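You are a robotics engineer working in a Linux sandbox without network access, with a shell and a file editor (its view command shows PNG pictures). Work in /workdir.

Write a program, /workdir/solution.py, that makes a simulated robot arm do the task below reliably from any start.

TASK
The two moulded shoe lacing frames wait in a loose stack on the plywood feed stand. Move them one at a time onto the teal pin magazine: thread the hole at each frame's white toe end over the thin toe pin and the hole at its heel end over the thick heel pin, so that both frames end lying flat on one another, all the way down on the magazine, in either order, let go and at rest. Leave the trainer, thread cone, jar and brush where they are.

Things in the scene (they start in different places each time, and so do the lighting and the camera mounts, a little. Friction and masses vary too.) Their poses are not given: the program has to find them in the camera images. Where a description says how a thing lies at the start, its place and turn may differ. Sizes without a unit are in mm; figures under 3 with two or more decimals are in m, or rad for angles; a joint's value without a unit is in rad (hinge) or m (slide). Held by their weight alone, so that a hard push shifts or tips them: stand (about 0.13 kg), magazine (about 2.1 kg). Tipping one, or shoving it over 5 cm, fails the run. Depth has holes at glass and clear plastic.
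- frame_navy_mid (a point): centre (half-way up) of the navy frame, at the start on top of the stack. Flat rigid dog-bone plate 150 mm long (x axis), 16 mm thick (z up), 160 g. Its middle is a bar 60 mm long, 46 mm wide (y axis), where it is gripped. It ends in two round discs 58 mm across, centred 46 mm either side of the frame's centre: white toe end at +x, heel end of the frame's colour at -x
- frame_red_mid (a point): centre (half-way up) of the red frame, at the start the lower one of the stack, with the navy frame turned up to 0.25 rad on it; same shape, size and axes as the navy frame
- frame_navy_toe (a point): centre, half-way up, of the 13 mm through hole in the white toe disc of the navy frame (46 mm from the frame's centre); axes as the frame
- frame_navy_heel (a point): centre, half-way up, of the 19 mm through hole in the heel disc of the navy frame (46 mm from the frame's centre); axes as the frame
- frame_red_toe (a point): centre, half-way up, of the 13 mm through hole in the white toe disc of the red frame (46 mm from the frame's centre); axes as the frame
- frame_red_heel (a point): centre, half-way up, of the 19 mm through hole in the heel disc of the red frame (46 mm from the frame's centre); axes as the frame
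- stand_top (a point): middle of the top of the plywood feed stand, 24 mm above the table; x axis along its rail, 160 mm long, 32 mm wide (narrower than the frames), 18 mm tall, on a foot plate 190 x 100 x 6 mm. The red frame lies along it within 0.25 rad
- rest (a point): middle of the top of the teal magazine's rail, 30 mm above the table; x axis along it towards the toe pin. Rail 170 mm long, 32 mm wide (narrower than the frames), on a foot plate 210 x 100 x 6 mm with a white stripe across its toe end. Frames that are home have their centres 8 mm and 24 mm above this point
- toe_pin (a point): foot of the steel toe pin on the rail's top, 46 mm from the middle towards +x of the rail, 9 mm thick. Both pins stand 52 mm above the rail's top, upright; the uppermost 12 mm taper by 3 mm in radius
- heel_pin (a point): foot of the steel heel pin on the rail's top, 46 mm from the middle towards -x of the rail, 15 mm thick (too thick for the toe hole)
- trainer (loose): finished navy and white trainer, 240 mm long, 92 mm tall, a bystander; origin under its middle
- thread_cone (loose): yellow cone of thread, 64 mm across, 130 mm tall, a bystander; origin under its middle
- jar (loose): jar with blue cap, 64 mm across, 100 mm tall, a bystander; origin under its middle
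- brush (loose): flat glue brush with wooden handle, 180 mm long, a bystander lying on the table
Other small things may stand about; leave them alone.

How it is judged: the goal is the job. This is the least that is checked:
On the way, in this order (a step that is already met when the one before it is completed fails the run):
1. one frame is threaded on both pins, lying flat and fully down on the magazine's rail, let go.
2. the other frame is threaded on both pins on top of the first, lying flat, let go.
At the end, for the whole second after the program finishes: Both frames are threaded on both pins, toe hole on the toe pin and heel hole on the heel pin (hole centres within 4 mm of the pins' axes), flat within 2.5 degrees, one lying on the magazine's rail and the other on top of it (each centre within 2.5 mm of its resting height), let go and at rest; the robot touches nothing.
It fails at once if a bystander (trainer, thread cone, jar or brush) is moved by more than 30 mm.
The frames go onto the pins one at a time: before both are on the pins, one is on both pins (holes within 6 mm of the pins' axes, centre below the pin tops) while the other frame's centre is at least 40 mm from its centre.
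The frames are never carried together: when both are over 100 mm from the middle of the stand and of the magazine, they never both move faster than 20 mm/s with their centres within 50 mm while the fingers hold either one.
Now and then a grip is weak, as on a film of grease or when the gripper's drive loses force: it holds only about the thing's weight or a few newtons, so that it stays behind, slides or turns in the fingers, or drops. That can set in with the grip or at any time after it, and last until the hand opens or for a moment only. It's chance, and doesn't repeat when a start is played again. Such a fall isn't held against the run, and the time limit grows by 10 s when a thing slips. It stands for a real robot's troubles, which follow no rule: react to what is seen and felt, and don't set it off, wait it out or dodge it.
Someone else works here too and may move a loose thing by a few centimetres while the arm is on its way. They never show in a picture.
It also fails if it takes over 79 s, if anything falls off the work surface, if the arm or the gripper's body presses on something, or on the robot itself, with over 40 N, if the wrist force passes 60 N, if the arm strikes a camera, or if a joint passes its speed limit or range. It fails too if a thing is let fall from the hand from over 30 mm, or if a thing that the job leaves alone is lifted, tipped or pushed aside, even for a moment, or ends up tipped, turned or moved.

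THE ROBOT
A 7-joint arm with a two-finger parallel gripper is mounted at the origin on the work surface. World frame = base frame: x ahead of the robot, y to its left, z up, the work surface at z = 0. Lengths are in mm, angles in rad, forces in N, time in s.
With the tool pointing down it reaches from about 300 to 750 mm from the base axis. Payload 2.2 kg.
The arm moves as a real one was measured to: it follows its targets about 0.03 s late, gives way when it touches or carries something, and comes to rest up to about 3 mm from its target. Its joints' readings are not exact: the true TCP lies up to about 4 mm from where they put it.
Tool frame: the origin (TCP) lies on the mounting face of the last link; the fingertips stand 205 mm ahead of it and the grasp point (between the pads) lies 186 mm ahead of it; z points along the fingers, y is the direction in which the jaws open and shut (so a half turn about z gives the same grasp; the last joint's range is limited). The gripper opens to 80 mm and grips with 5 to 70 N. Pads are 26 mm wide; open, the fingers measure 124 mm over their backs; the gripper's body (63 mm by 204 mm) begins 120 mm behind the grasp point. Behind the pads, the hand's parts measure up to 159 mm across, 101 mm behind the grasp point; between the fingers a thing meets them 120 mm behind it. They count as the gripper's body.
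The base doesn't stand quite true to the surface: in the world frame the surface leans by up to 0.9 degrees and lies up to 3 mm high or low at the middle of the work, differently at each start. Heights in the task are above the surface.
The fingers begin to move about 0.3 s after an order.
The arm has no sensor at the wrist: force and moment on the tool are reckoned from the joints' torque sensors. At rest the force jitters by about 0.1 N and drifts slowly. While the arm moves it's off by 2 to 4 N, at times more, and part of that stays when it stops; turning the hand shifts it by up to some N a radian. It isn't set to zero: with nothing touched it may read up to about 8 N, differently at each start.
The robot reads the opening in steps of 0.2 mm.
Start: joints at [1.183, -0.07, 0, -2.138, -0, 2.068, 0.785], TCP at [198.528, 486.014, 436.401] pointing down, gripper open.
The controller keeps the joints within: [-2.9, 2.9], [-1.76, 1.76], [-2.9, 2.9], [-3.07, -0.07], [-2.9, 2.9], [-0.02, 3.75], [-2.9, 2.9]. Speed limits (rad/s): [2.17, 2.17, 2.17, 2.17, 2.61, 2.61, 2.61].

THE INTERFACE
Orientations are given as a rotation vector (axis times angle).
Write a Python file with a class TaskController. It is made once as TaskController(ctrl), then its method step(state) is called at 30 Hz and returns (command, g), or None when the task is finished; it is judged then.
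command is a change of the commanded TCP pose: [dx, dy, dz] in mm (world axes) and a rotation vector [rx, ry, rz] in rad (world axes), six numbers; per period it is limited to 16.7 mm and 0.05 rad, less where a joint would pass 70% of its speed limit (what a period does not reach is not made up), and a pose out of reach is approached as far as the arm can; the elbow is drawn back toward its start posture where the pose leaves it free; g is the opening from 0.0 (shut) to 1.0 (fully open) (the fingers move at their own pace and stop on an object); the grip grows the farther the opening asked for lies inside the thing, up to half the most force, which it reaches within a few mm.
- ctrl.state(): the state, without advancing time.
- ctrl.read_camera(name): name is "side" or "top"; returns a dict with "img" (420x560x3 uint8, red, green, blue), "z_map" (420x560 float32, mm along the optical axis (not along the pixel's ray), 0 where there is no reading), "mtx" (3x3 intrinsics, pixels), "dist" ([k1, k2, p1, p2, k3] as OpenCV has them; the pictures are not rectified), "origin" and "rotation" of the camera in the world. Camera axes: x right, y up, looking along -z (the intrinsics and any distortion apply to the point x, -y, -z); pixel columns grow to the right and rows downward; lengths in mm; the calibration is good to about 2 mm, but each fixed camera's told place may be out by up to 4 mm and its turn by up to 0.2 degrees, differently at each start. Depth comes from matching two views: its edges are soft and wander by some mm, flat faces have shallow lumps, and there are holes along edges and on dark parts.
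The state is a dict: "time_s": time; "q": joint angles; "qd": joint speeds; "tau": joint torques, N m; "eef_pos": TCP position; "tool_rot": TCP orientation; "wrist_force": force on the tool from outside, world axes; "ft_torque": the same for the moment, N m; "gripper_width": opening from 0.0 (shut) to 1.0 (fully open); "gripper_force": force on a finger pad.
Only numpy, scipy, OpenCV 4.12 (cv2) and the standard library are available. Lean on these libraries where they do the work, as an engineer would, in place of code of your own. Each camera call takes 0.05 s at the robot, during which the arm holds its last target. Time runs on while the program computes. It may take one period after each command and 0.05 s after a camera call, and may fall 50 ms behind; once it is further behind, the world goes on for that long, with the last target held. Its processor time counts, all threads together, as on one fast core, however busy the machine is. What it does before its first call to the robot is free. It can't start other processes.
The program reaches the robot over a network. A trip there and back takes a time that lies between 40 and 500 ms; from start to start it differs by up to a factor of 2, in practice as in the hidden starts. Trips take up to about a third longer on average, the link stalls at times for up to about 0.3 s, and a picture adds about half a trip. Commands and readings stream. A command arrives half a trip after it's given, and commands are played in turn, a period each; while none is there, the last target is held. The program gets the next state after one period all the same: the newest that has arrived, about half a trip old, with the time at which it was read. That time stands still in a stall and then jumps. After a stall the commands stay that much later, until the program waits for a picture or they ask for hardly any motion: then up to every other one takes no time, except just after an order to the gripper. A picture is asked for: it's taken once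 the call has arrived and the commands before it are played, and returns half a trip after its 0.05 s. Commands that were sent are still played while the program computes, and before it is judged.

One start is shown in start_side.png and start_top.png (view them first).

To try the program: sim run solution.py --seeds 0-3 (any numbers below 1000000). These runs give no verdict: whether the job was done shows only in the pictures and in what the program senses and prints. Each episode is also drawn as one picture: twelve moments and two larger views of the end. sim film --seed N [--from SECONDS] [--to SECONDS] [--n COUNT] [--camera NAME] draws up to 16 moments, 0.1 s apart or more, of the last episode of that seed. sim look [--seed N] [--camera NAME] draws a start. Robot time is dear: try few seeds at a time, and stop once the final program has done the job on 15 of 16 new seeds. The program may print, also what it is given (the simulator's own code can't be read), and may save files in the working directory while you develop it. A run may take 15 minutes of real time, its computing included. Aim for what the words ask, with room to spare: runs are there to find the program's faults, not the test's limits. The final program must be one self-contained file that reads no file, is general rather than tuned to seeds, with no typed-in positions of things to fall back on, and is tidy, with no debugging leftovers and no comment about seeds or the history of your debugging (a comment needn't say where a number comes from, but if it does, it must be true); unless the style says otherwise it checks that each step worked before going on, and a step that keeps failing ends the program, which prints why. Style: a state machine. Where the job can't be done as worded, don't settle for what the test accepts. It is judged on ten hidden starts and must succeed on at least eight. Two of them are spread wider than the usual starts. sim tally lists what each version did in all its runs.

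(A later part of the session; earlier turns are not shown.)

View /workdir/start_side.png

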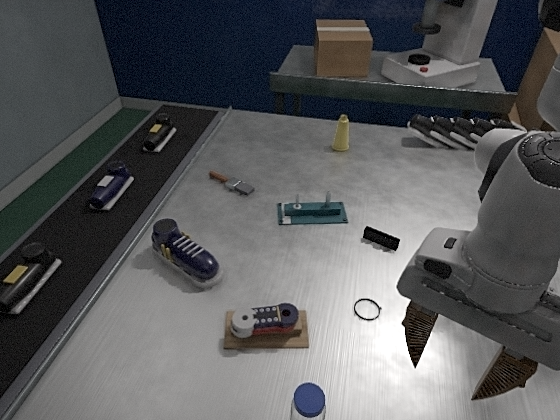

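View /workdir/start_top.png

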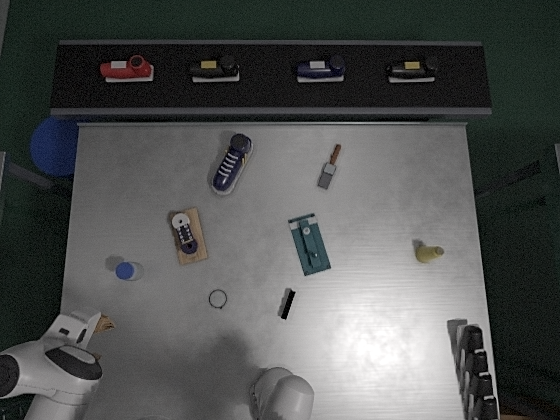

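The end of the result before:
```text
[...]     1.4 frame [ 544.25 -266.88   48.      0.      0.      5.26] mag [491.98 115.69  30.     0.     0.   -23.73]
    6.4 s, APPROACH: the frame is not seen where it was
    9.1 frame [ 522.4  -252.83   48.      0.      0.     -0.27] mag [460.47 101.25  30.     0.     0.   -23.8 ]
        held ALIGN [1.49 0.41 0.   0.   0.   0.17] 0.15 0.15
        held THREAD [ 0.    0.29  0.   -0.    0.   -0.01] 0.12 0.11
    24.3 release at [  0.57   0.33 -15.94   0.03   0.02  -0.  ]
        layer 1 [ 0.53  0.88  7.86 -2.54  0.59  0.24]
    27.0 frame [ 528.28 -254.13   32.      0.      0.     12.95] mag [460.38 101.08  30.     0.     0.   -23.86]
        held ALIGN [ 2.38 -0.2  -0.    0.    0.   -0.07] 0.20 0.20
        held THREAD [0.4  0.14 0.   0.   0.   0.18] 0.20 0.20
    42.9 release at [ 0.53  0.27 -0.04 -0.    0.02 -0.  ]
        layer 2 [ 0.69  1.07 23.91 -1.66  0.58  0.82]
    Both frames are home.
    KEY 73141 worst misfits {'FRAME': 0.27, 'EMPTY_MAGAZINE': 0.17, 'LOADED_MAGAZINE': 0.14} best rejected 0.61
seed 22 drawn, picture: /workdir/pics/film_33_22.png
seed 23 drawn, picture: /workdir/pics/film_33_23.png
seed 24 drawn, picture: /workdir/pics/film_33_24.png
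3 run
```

```bash
cd /workdir && python3 - <<'EOF'
import pickle, numpy as np
from scipy.spatial.transform import Rotation
np.set_printoptions(precision=1,suppress=True,linewidth=200)
log,shots,fits=pickle.load(open('data/run_50317.pkl','rb'))
sh=lambda T: None if T is None else np.r_[T[:3,3],np.degrees(Rotation.from_matrix(T[:3,:3]).as_euler('xyz'))]
for f in fits:
    if 'MAG' in f[0]: print(f[0],[(shots[i][0],shots[i][1],round(shots[i][4],1)) for i in f[1]],sh(f[2]),sh(f[4]),round(f[5][0],2))
EOF
```

View /workdir/pics/film_33_23.png

```text
EMPTY_MAGAZINE [] [ 596.9 -171.4   30.     0.     0.   -13.8] [ 593.  -169.5   30.     0.     0.   -16.4] 0.2
EMPTY_MAGAZINE [] [ 596.9 -171.4   30.     0.     0.   -13.8] [ 592.5 -171.4   30.     0.     0.   -16.4] 0.1
EMPTY_MAGAZINE [] [ 592.5 -171.4   30.     0.     0.   -16.4] [ 593.  -169.5   30.     0.     0.   -16.4] 0.2
EMPTY_MAGAZINE [] [ 592.5 -171.4   30.     0.     0.   -16.4] [ 592.5 -171.4   30.     0.     0.   -16.4] 0.1
EMPTY_MAGAZINE [('SURVEY', 'side', 0.9), ('SURVEY', 'top', 0.9)] [ 595.4 -169.1   30.     0.     0.   -16.4] [ 592.7 -170.4   30.     0.     0.   -16.4] 0.15
EMPTY_MAGAZINE [('ALIGN', 'side', 14.9)] [ 592.7 -170.4   30.     0.     0.   -16.4] [ 610.3 -151.6   30.     0.     0.   -17. ] 0.56
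EMPTY_MAGAZINE [('ALIGN', 'side', 14.9)] [ 610.3 -151.6   30.     0.     0.   -17. ] [ 612.9 -153.3   30.     0.     0.   -16.7] 0.23
EMPTY_MAGAZINE [('ALIGN', 'side', 16.5)] [ 612.9 -153.3   30.     0.     0.   -16.7] [ 613.  -152.    30.     0.     0.   -17.4] 0.24
EMPTY_MAGAZINE [('ALIGN', 'side', 19.1)] [ 612.9 -153.3   30.     0.     0.   -16.7] [ 613.  -152.    30.     0.     0.   -17.5] 0.25
EMPTY_MAGAZINE [('ALIGN', 'side', 21.7)] [ 612.9 -153.3   30.     0.     0.   -16.7] [ 613.1 -152.1   30.     0.     0.   -17.4] 0.25
EMPTY_MAGAZINE [('ALIGN', 'side', 24.5)] [ 612.9 -153.3   30.     0.     0.   -16.7] [ 613.2 -152.2   30.     0.     0.   -17.3] 0.24
EMPTY_MAGAZINE [('ALIGN', 'side', 25.6)] [ 612.9 -153.3   30.     0.     0.   -16.7] [ 613.  -152.    30.     0.     0.   -17.4] 0.25
EMPTY_MAGAZINE [('ALIGN', 'side', 28.2)] [ 612.9 -153.3   30.     0.     0.   -16.7] [ 613.  -152.    30.     0.     0.   -17.5] 0.26
EMPTY_MAGAZINE [('ALIGN', 'side', 30.6)] [ 612.9 -153.3   30.     0.     0.   -16.7] [ 612.9 -151.8   30.     0.     0.   -17.4] 0.27
EMPTY_MAGAZINE [('ALIGN', 'side', 31.6)] [ 612.9 -153.3   30.     0.     0.   -16.7] [ 613.1 -152.2   30.     0.     0.   -17.4] 0.25
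EMPTY_MAGAZINE [('SURVEY', 'side', 41.5), ('SURVEY', 'top', 41.5)] [ 617.3 -156.    30.     0.     0.   -15.1] [ 613.9 -153.7   30.     0.     0.   -16.4] 0.16
EMPTY_MAGAZINE [('ALIGN', 'side', 54.1)] [ 613.9 -153.7   30.     0.     0.   -16.4] [ 613.1 -152.6   30.     0.     0.   -17.1] 0.25
LOADED_MAGAZINE [('SURVEY', 'side', 61.6), ('SURVEY', 'top', 61.6)] [ 617.9 -156.4   30.     0.     0.   -16.4] [ 613.6 -153.7   30.     0.     0.   -16.5] 0.19
LOADED_MAGAZINE [('ALIGN', 'side', 74.5)] [ 613.6 -153.7   30.     0.     0.   -16.5] [ 612.5 -153.4   30.     0.     0.   -17.4] 0.26
```

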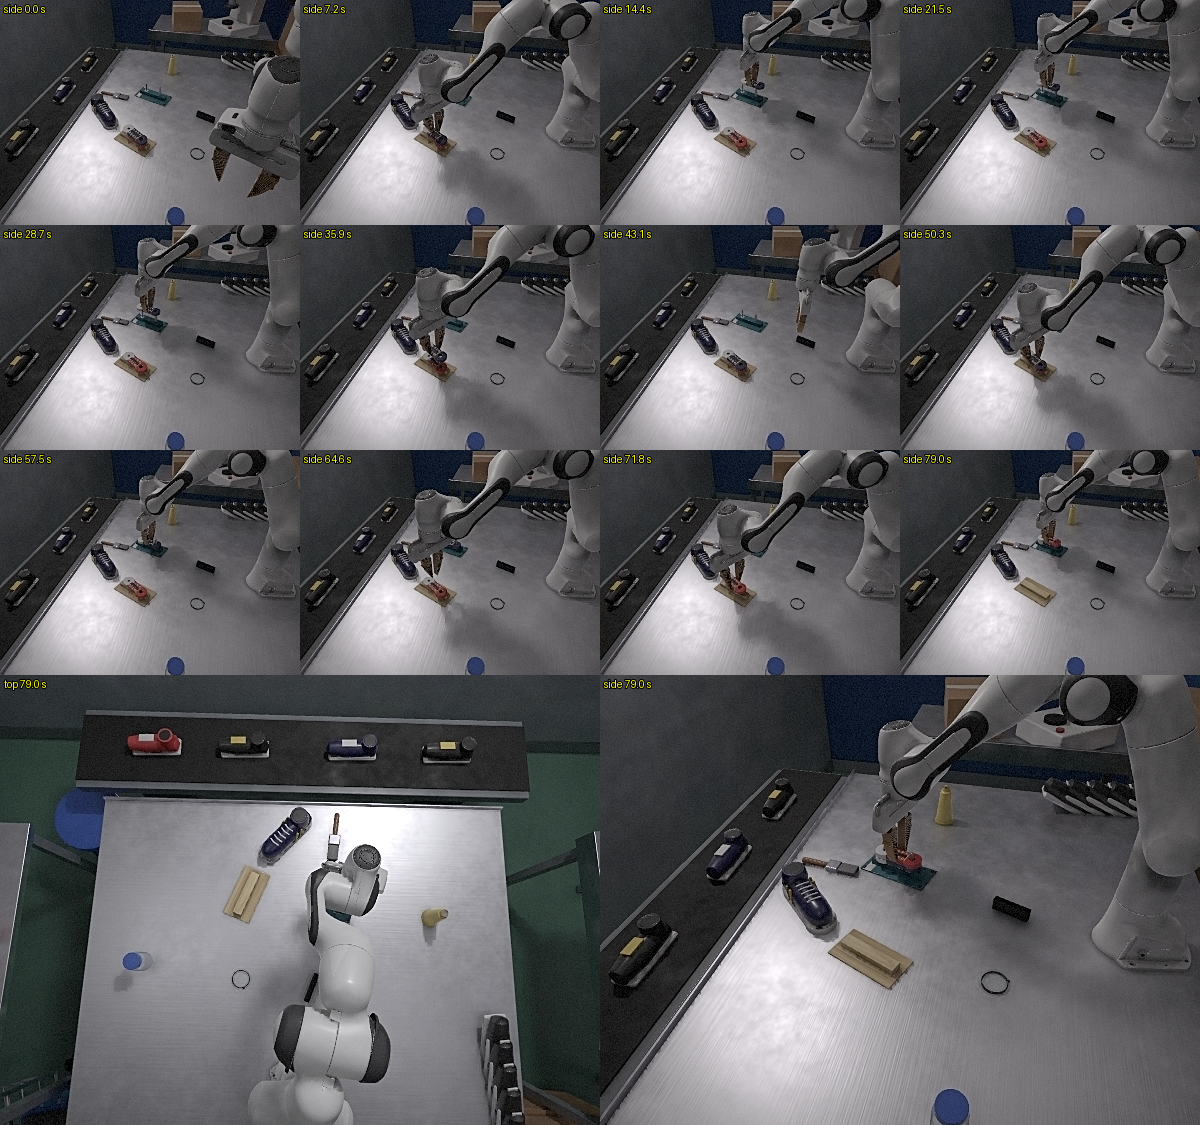

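```bash
cd /workdir && md5sum solution.py && sim run solution.py --seeds 100-103 2>&1 | tail -60
```

```text
64e317cac18efeb80382ab9628c73e49  solution.py
seed 100: ran (40.4 s, 3.52 s of it while the program computed)
  peaks (forces smoothed over 0.04 s; joint_speed as a share of its limit): {'wrist_N': 7.74, 'joint_speed': 0.5}
  printed:
    Both frames are home.
seed 101: ran (43.66 s, 3.42 s of it while the program computed)
  peaks (forces smoothed over 0.04 s; joint_speed as a share of its limit): {'wrist_N': 8.77, 'joint_speed': 0.51}
  printed:
    Both frames are home.
seed 102: ran (44.97 s, 3.46 s of it while the program computed)
  peaks (forces smoothed over 0.04 s; joint_speed as a share of its limit): {'wrist_N': 9.99, 'joint_speed': 0.45}; upsets: ['magazine was moved 26 mm at 13.8 s']
  printed:
    Both frames are home.
seed 103: ran (43.84 s, 4.25 s of it while the program computed)
  peaks (forces smoothed over 0.04 s; joint_speed as a share of its limit): {'wrist_N': 11.61, 'joint_speed': 0.42}; upsets: ['magazine was moved 18 mm at 3.2 s']
  printed:
    Both frames are home.
seed 100 drawn, picture: /workdir/pics/film_37_100.png
seed 101 drawn, picture: /workdir/pics/film_37_101.png
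seed 102 drawn, picture: /workdir/pics/film_37_102.png
seed 103 drawn, picture: /workdir/pics/film_37_103.png
4 run
```

```bash
cd /workdir && cat > ends.py <<'EOF'
import sys, glob, cv2, numpy as np
rows=[]
for s in sys.argv[1:]:
    f=sorted(glob.glob(f'pics/film_*_{s}.png'),key=lambda p:int(p.split('_')[1]))[-1]
    im=cv2.imread(f); first=cv2.resize(im[:225,:300],(600,450)); r=np.hstack([first,im[675:]]); cv2.putText(r,s,(500,30),0,1,(0,255,255),2); rows.append(r)
cv2.imwrite('a.png',np.vstack(rows))
EOF
python3 ends.py 100 101 102 103
```

View /workdir/a.png

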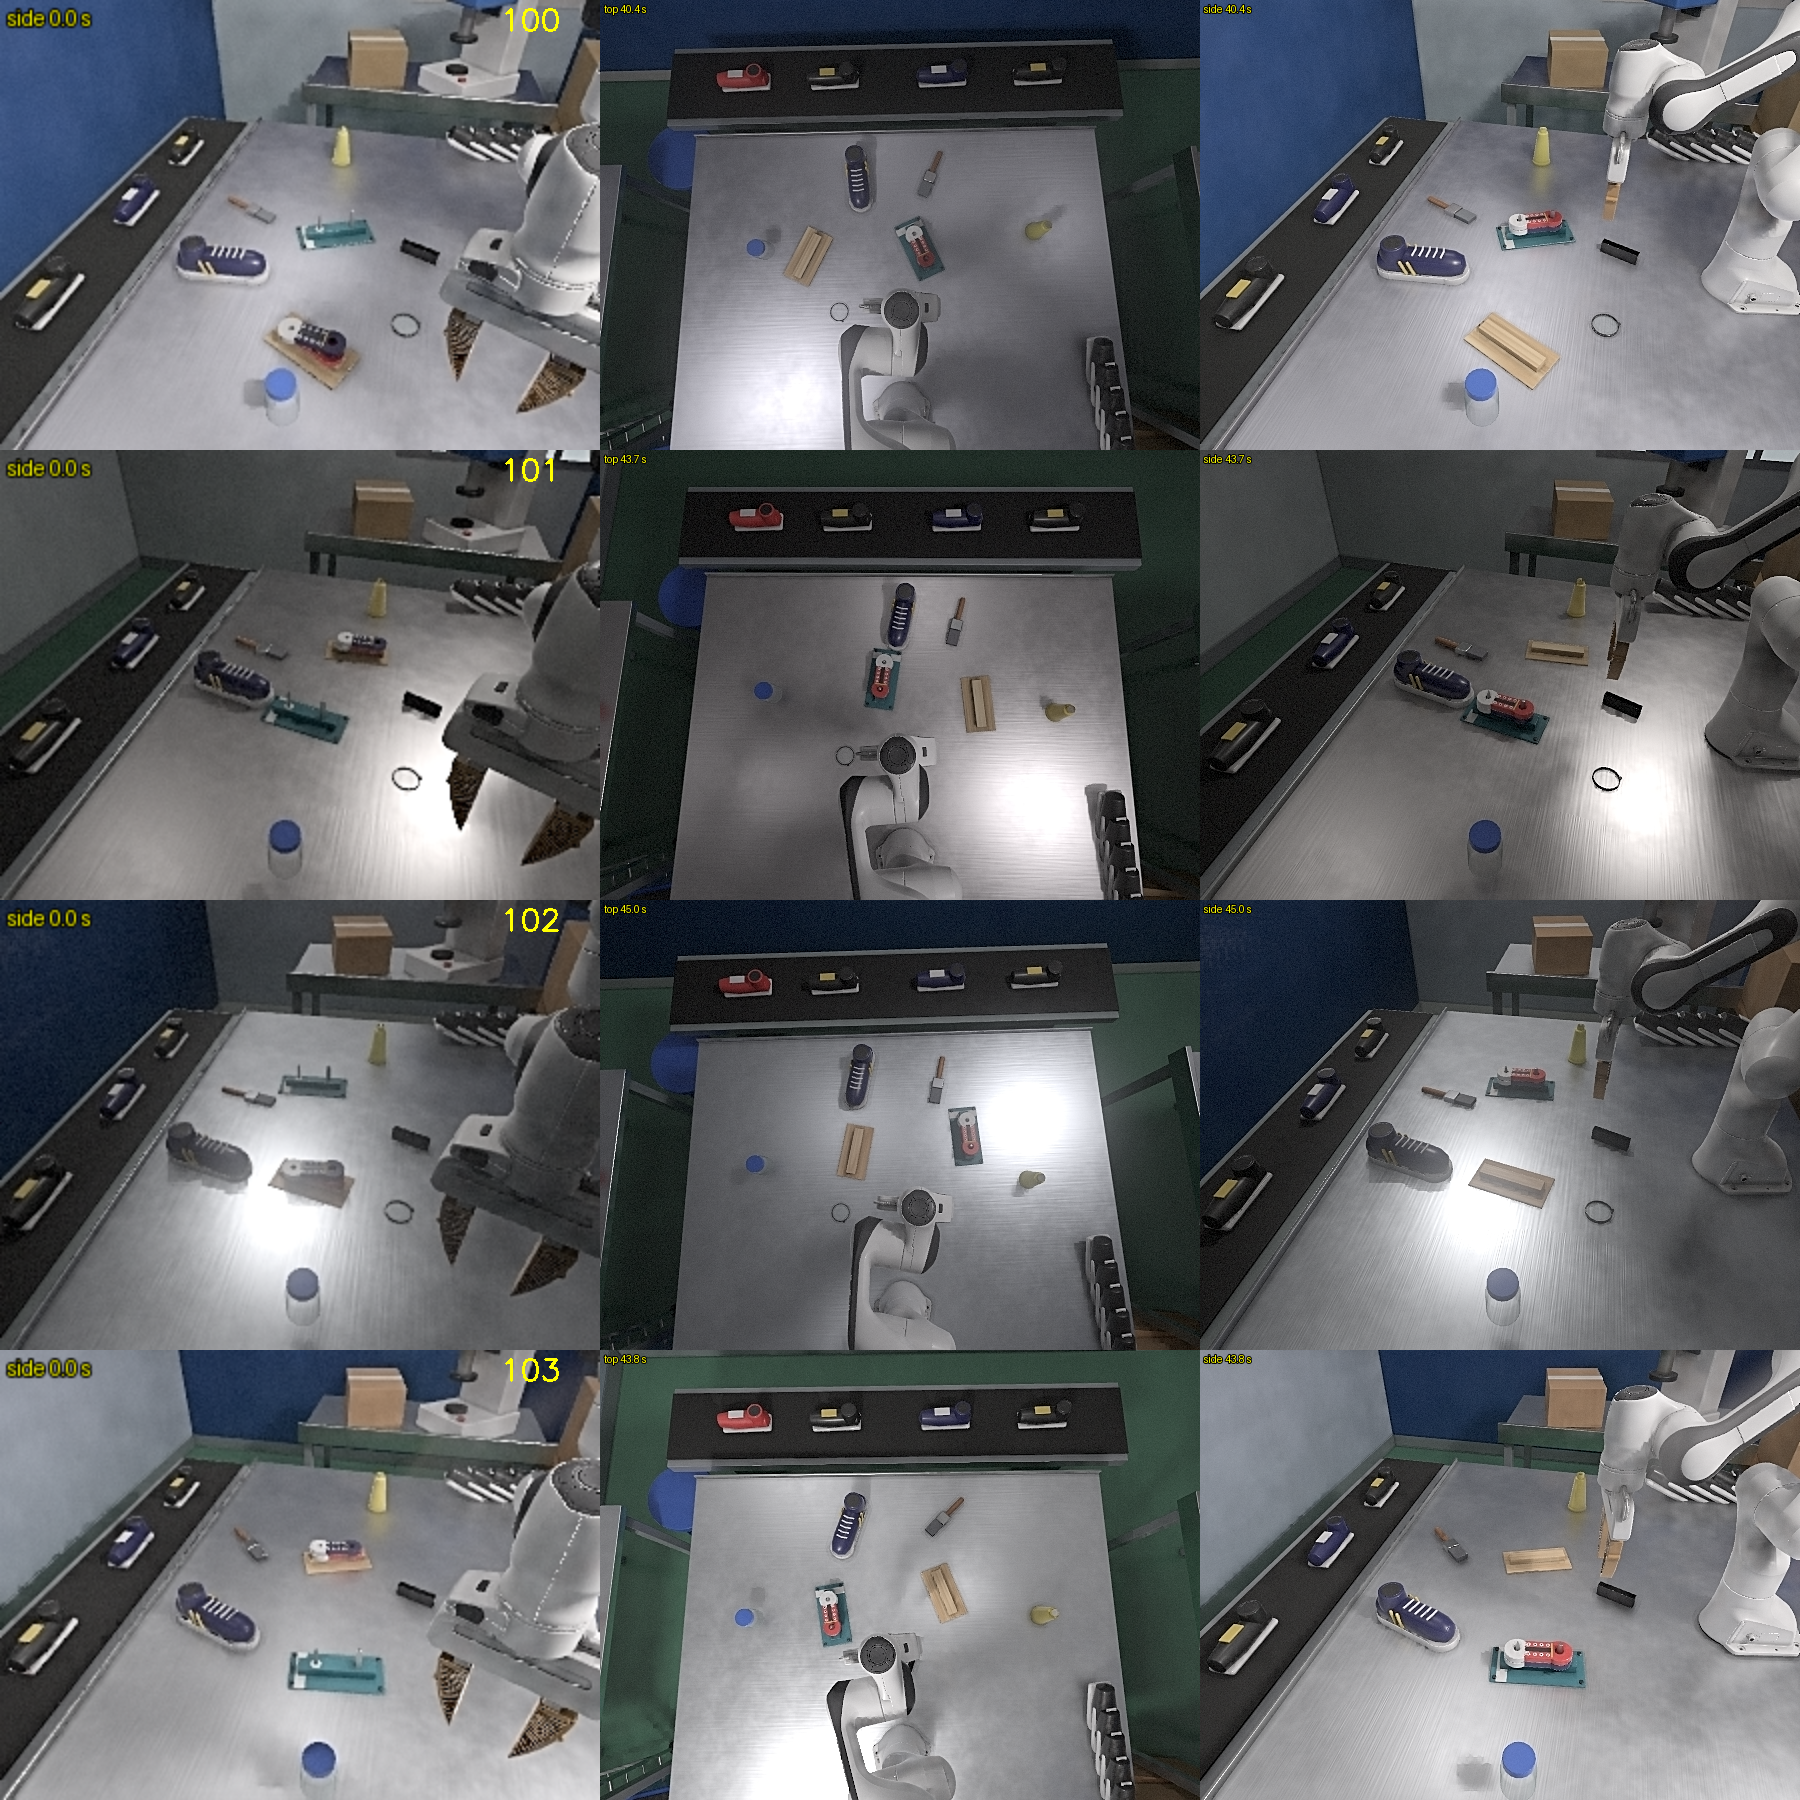

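```bash
cd /workdir && sim run solution.py --seeds 104-107 2>&1 | tail -60; python3 ends.py 104 105 106 107
```

View /workdir/a.png

```text
seed 104: ran (41.71 s, 3.54 s of it while the program computed)
  peaks (forces smoothed over 0.04 s; joint_speed as a share of its limit): {'wrist_N': 9.58, 'joint_speed': 0.45}
  printed:
    9.8 s, LIFT: the grip has weakened
    Both frames are home.
seed 105: ran (45.15 s, 3.82 s of it while the program computed)
  peaks (forces smoothed over 0.04 s; joint_speed as a share of its limit): {'wrist_N': 8.43, 'joint_speed': 0.43}; upsets: ['magazine was moved 29 mm at 13.9 s']
  printed:
    Both frames are home.
seed 106: ran (44.5 s, 3.52 s of it while the program computed)
  peaks (forces smoothed over 0.04 s; joint_speed as a share of its limit): {'wrist_N': 9.25, 'joint_speed': 0.56}
  printed:
    Both frames are home.
seed 107: ran (40.97 s, 3.08 s of it while the program computed)
  peaks (forces smoothed over 0.04 s; joint_speed as a share of its limit): {'wrist_N': 9.94, 'joint_speed': 0.5}
  printed:
    Both frames are home.
seed 104 drawn, picture: /workdir/pics/film_41_104.png
seed 105 drawn, picture: /workdir/pics/film_41_105.png
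seed 106 drawn, picture: /workdir/pics/film_41_106.png
seed 107 drawn, picture: /workdir/pics/film_41_107.png
4 run
```

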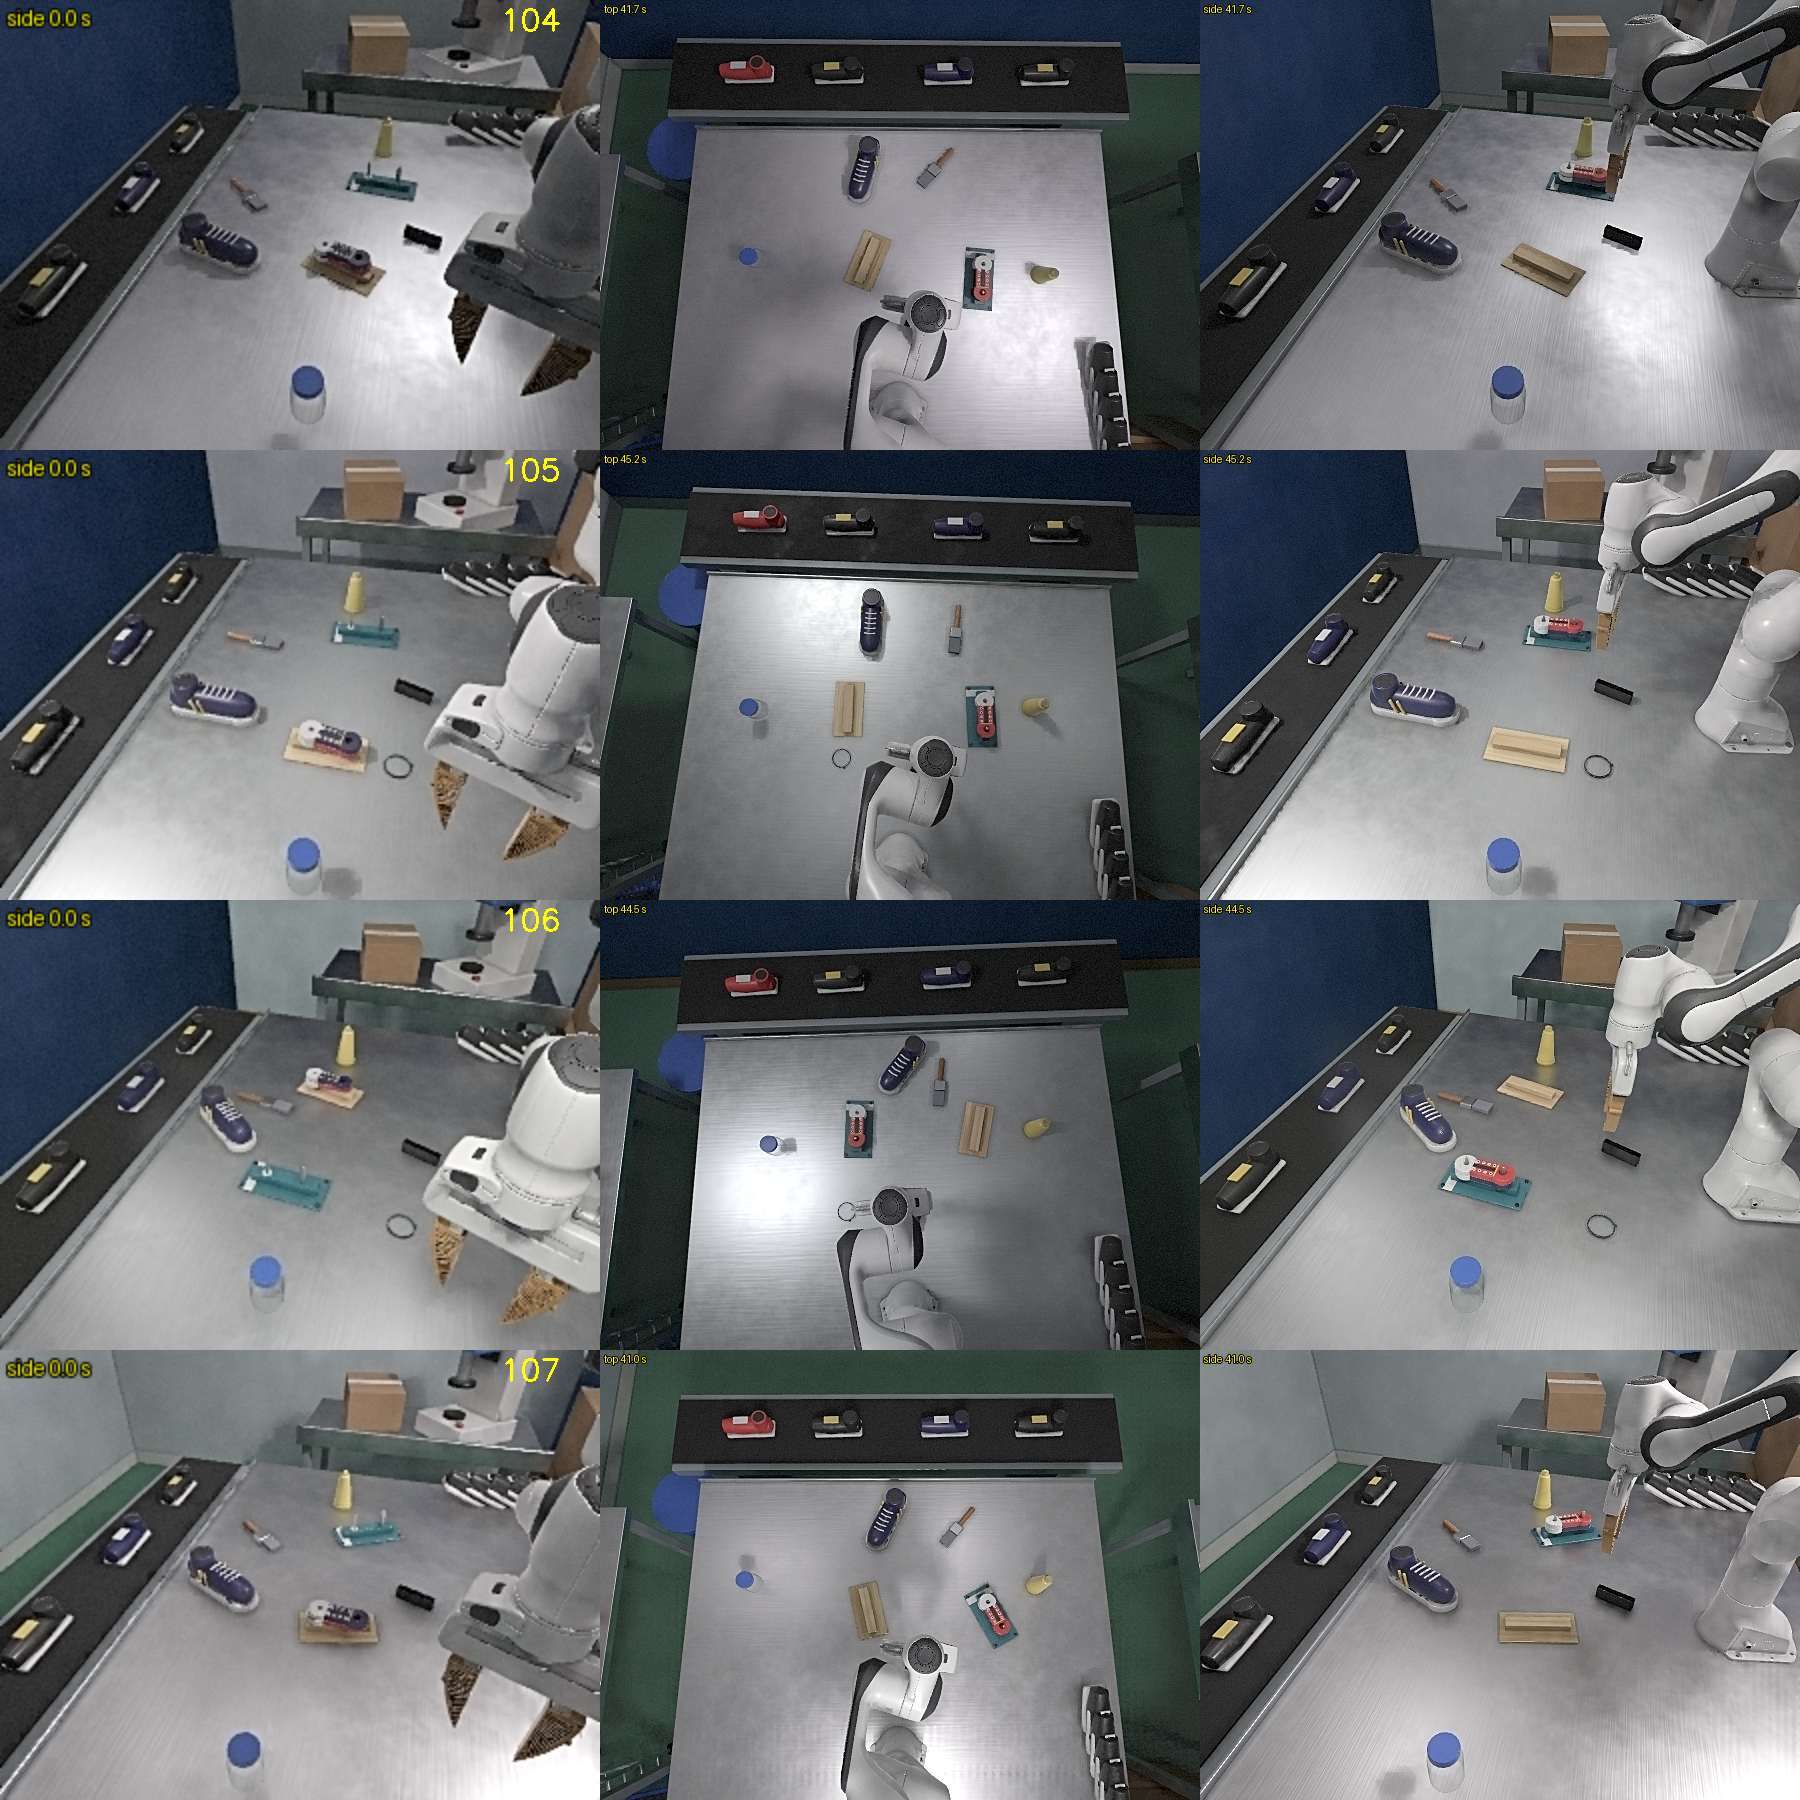

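```bash
cd /workdir && sim run solution.py --seeds 108-111 2>&1 | tail -60; python3 ends.py 108 109 110 111
```

View /workdir/a.png

```text
seed 108: ran (42.45 s, 3.88 s of it while the program computed)
  peaks (forces smoothed over 0.04 s; joint_speed as a share of its limit): {'wrist_N': 8.44, 'joint_speed': 0.5}; upsets: ['magazine was moved 27 mm at 12.3 s']
  printed:
    Both frames are home.
seed 109: ran (43.68 s, 3.47 s of it while the program computed)
  peaks (forces smoothed over 0.04 s; joint_speed as a share of its limit): {'wrist_N': 9.95, 'joint_speed': 0.43}
  printed:
    Both frames are home.
seed 110: ran (42.41 s, 3.48 s of it while the program computed)
  peaks (forces smoothed over 0.04 s; joint_speed as a share of its limit): {'wrist_N': 6.95, 'joint_speed': 0.45}
  printed:
    Both frames are home.
seed 111: ran (43.03 s, 3.34 s of it while the program computed)
  peaks (forces smoothed over 0.04 s; joint_speed as a share of its limit): {'wrist_N': 10.9, 'joint_speed': 0.43}
  printed:
    Both frames are home.
seed 108 drawn, picture: /workdir/pics/film_45_108.png
seed 109 drawn, picture: /workdir/pics/film_45_109.png
seed 110 drawn, picture: /workdir/pics/film_45_110.png
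seed 111 drawn, picture: /workdir/pics/film_45_111.png
4 run
```

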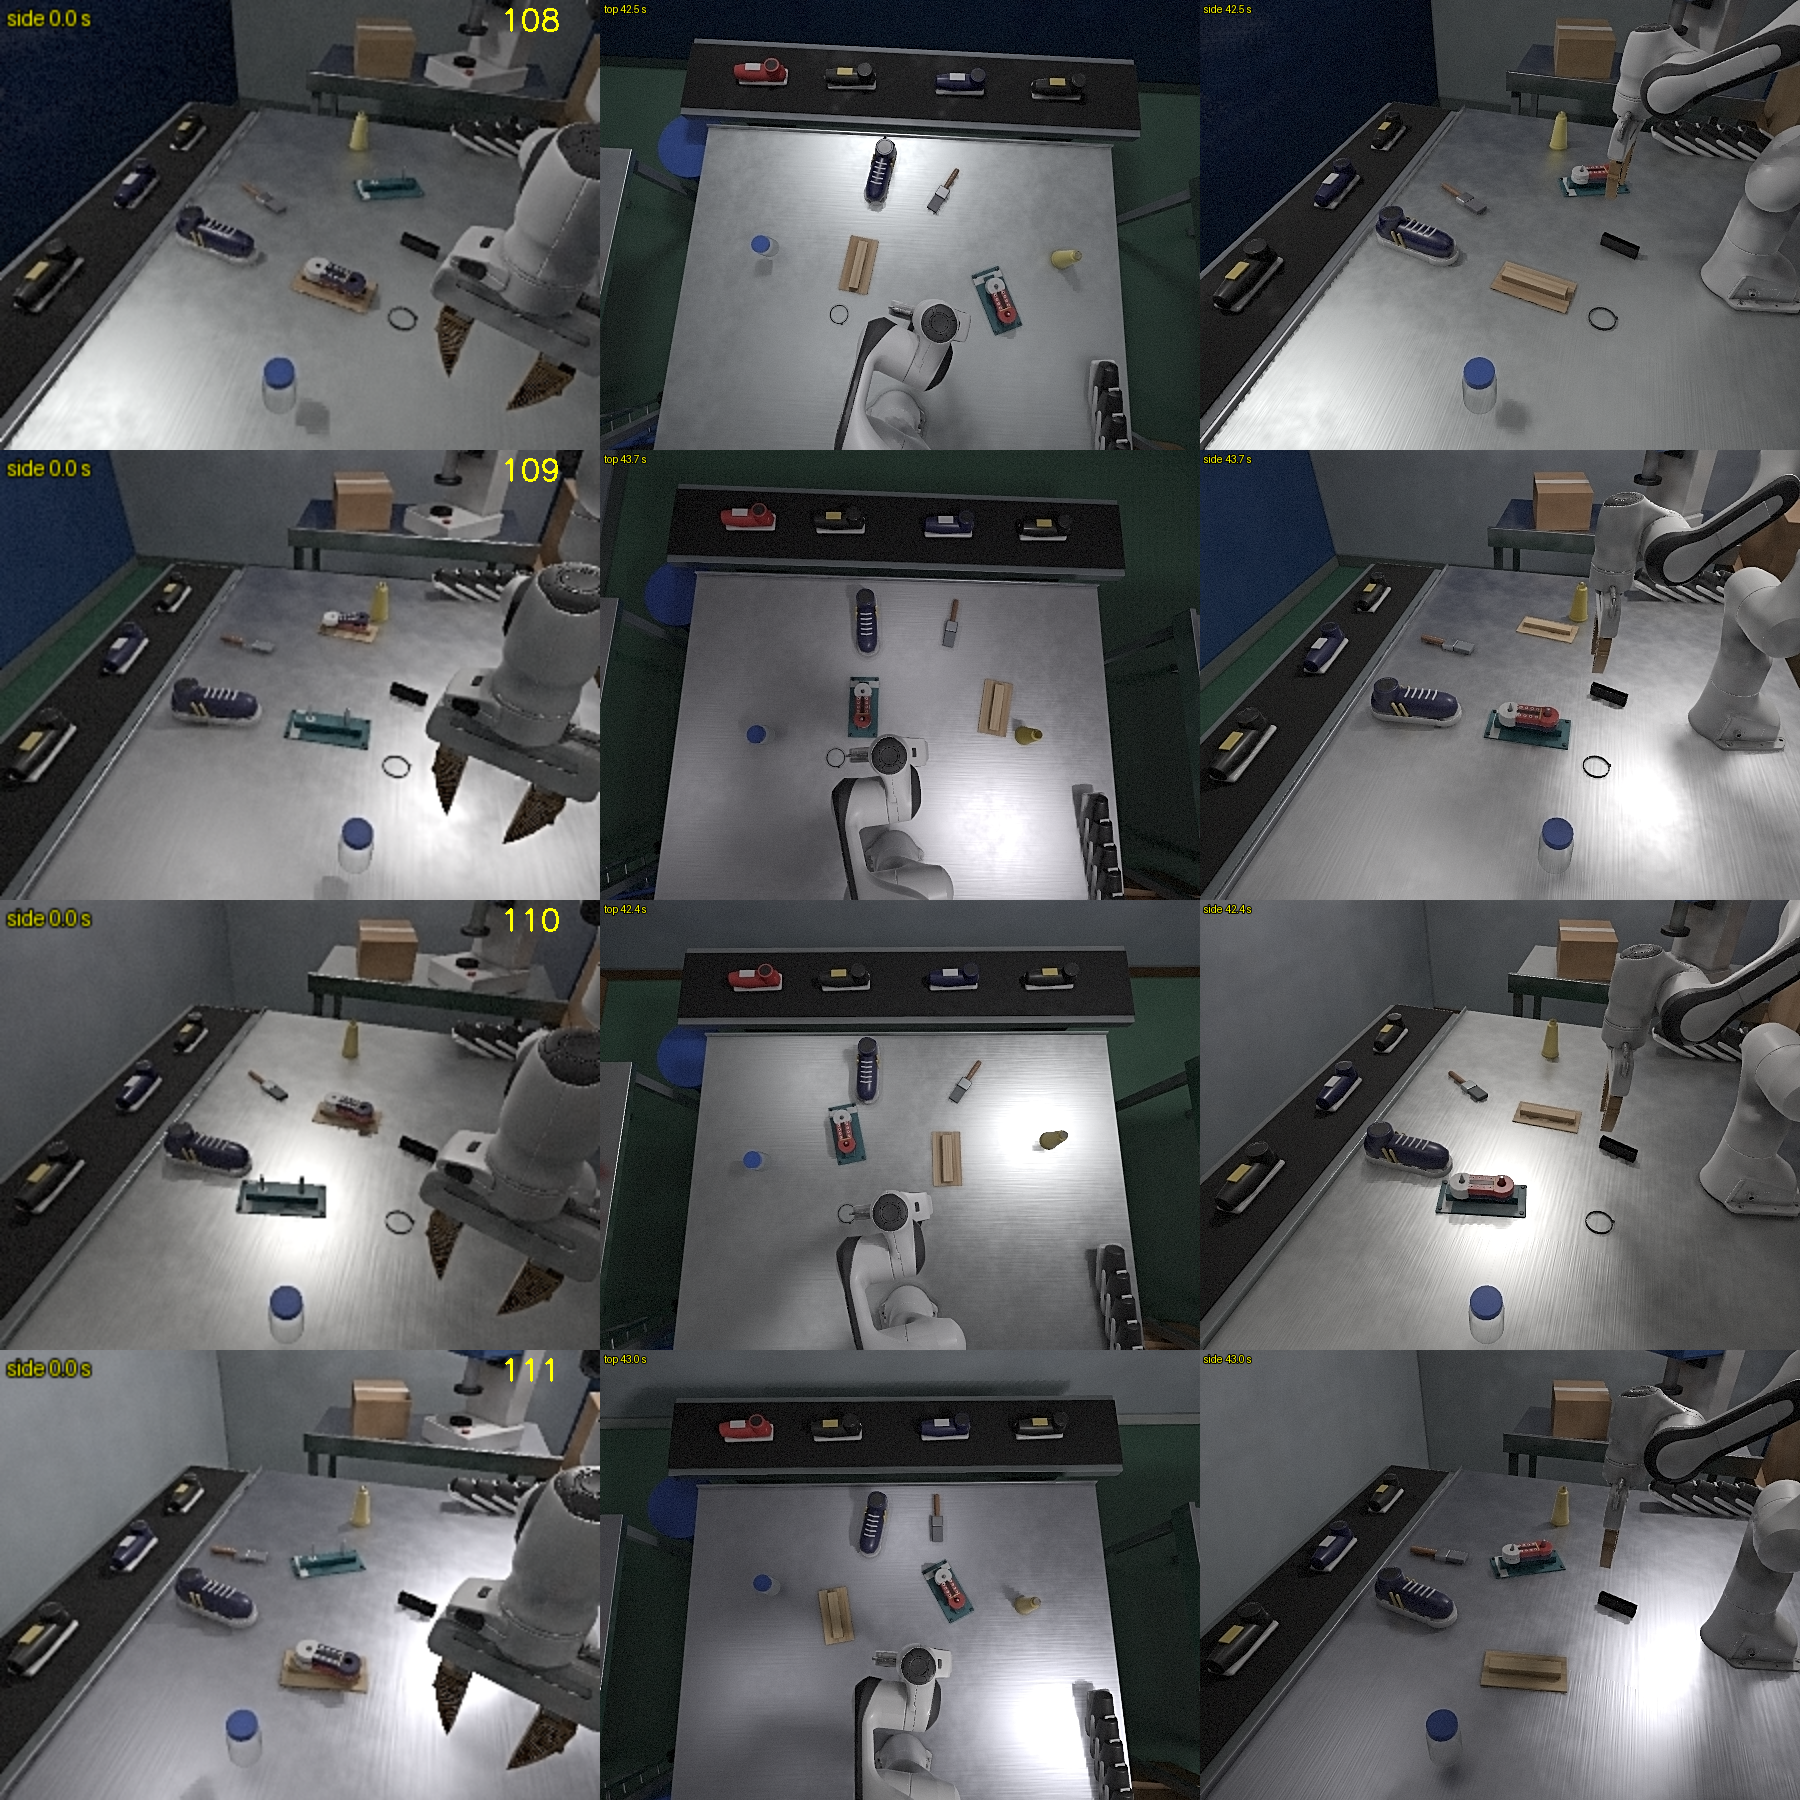

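```bash
cd /workdir && sim run solution.py --seeds 112-115 2>&1 | tail -60; python3 ends.py 112 113 114 115
```

View /workdir/a.png

```text
seed 112: ran (44.73 s, 4.07 s of it while the program computed)
  peaks (forces smoothed over 0.04 s; joint_speed as a share of its limit): {'wrist_N': 10.28, 'joint_speed': 0.5}
  printed:
    Both frames are home.
seed 113: ran (38.75 s, 3.77 s of it while the program computed)
  peaks (forces smoothed over 0.04 s; joint_speed as a share of its limit): {'wrist_N': 8.71, 'joint_speed': 0.47}
  printed:
    Both frames are home.
seed 114: ran (45.58 s, 3.31 s of it while the program computed)
  peaks (forces smoothed over 0.04 s; joint_speed as a share of its limit): {'wrist_N': 12.29, 'joint_speed': 0.53}
  printed:
    Both frames are home.
seed 115: ran (42.86 s, 4.0 s of it while the program computed)
  peaks (forces smoothed over 0.04 s; joint_speed as a share of its limit): {'wrist_N': 6.77, 'joint_speed': 0.45}
  printed:
    Both frames are home.
seed 112 drawn, picture: /workdir/pics/film_49_112.png
seed 113 drawn, picture: /workdir/pics/film_49_113.png
seed 114 drawn, picture: /workdir/pics/film_49_114.png
seed 115 drawn, picture: /workdir/pics/film_49_115.png
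4 run
```

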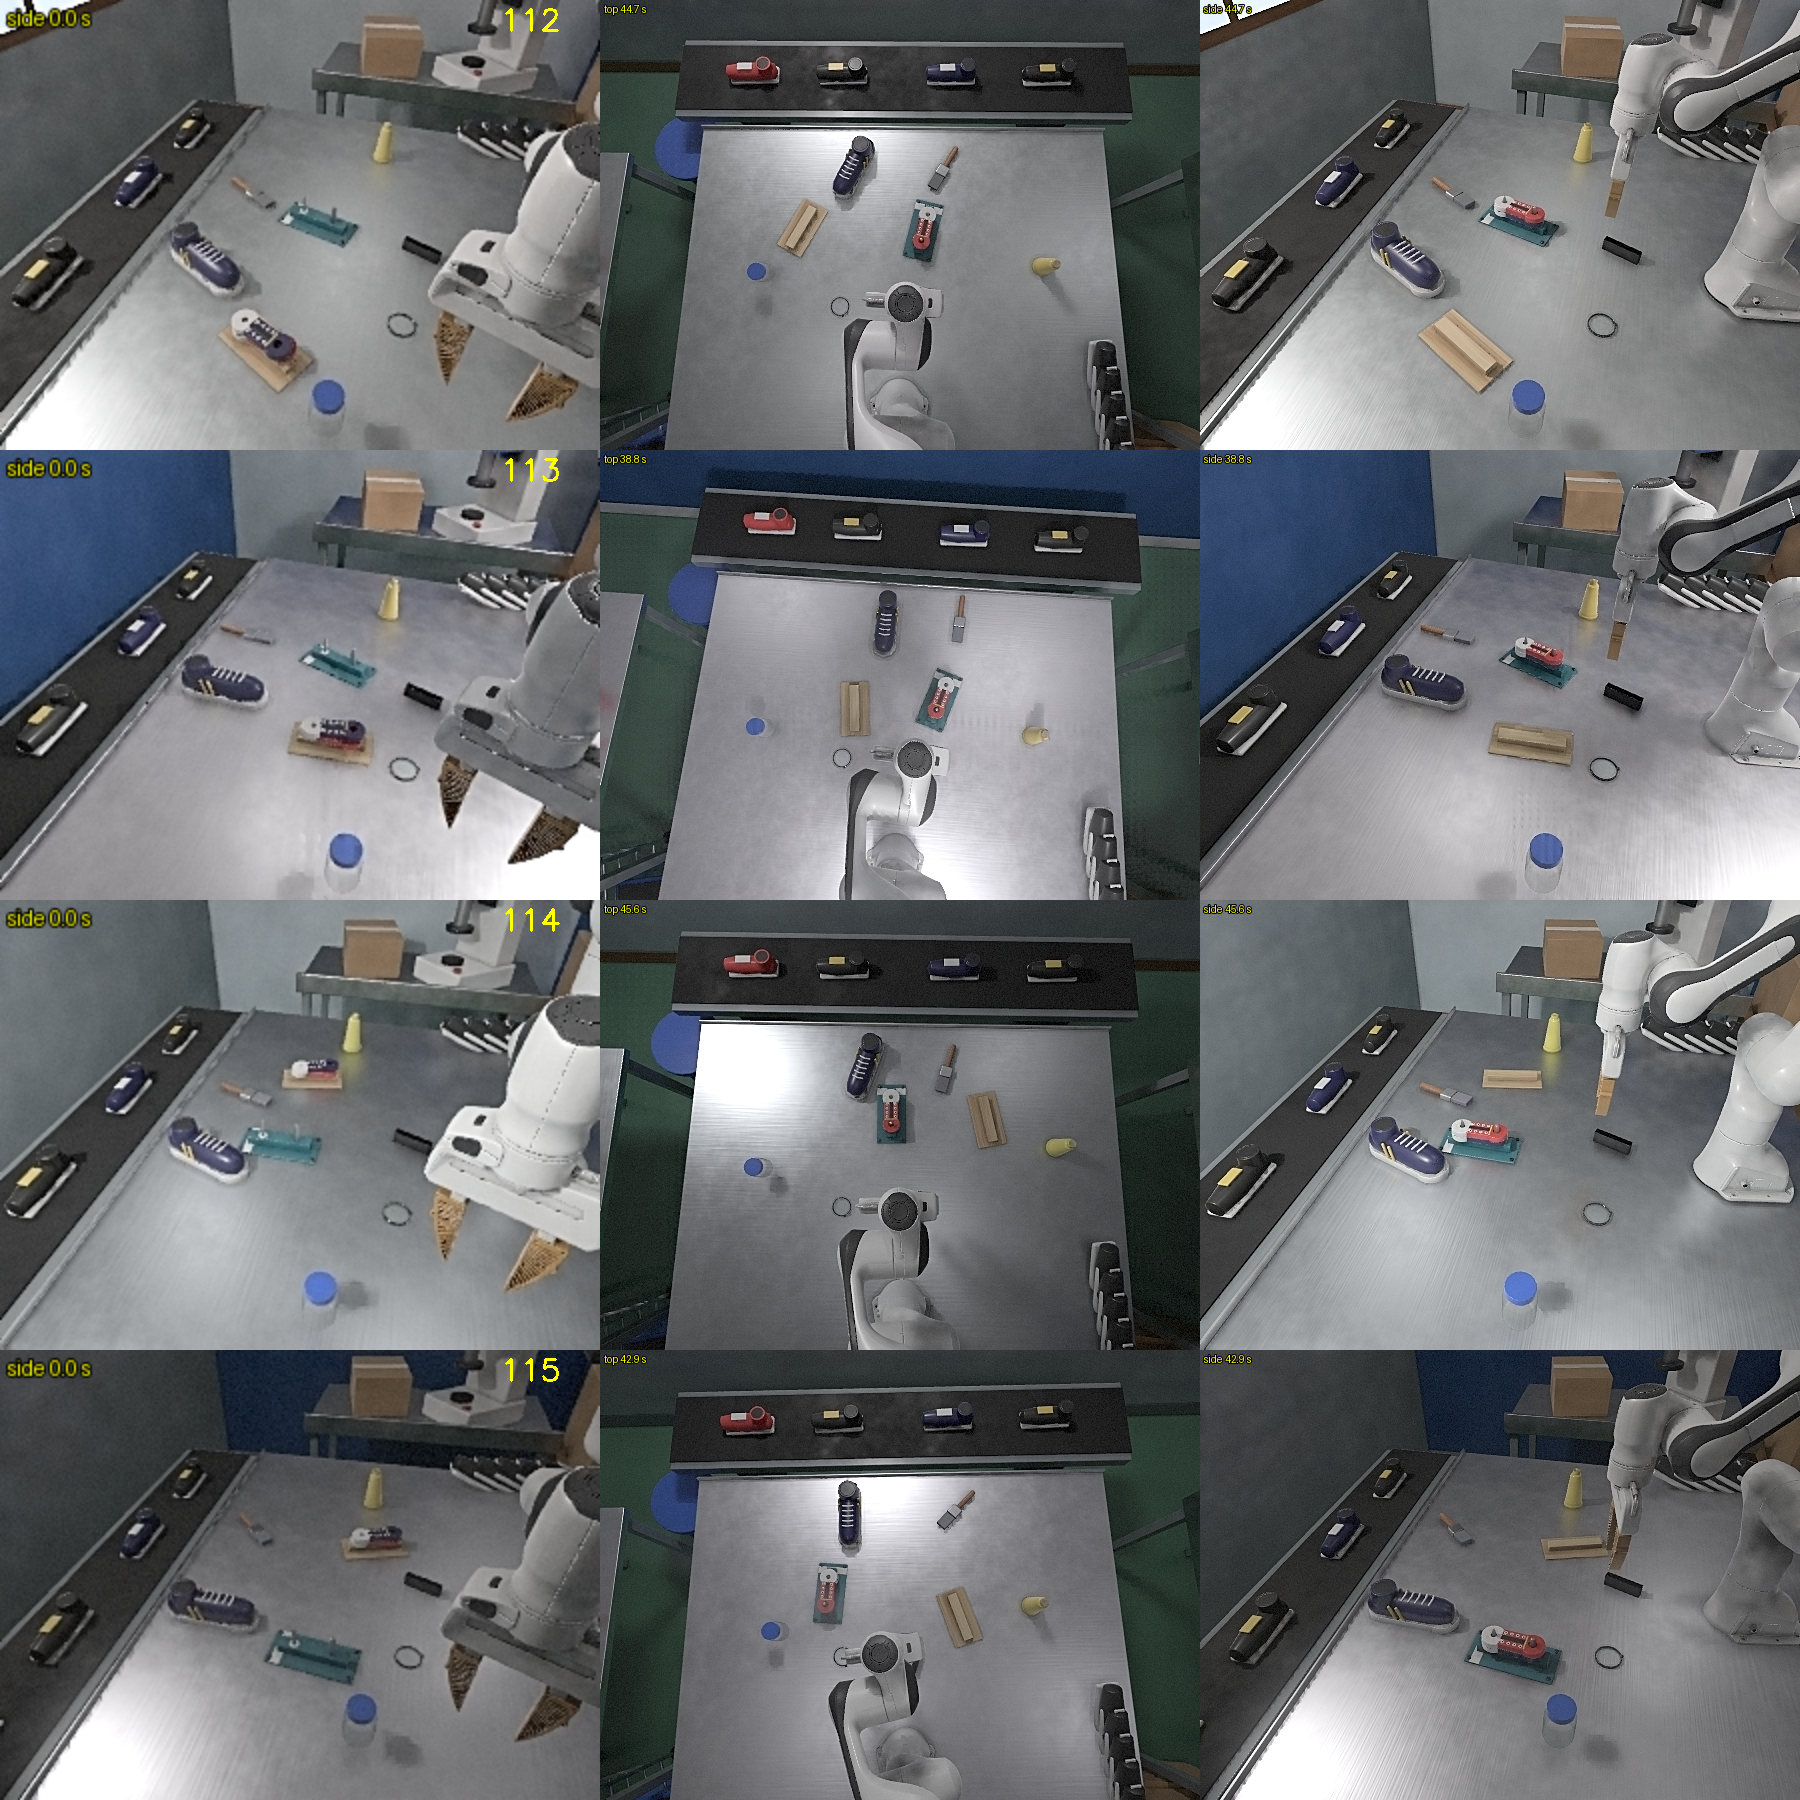

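```bash
cd /workdir && md5sum solution.py && sim tally; grep -n "open(\|import " solution.py
```

```text
64e317cac18efeb80382ab9628c73e49  solution.py
version 1, cap.py: 6 runs, on seeds 0-5; peak wrist force 0 N, highest fall 0 mm, largest shift of a thing to be left alone 0 mm
version 2, exp.py: 1 runs, on seeds 0; peak wrist force 20 N, highest fall 0 mm, largest shift of a thing to be left alone 0 mm
version 3, dbg.py: 2 runs, on seeds 0-1; peak wrist force 11 N, highest fall 0 mm, largest shift of a thing to be left alone 0 mm
version 4, dbg.py: 3 runs, on seeds 2-4; peak wrist force 10 N, highest fall 0 mm, largest shift of a thing to be left alone 0 mm
version 5, dbg.py: 6 runs, on seeds 4-9; peak wrist force 13 N, highest fall 0 mm, largest shift of a thing to be left alone 0 mm
version 6, drop.py: 4 runs, on seeds 10-13; peak wrist force 11 N, highest fall 73 mm, largest shift of a thing to be left alone 7 mm
version 7, drop.py: 4 runs, on seeds 14-17; peak wrist force 13 N, highest fall 66 mm, largest shift of a thing to be left alone 0 mm
version 8, inj.py: 4 runs, on seeds 18-21; peak wrist force 11 N, highest fall 13 mm, largest shift of a thing to be left alone 1 mm
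version 9, inj.py: 3 runs, on seeds 22-24; peak wrist force 13 N, highest fall 0 mm, largest shift of a thing to be left alone 0 mm
version 10, solution.py as it stands: 16 runs, on seeds 100-115; peak wrist force 12 N, highest fall 0 mm, largest shift of a thing to be left alone 0 mm
11:from collections import Counter
12:from enum import Enum, auto
13:from itertools import chain
15:import cv2
16:import numpy as np
17:from scipy.spatial.transform import Rotation
```

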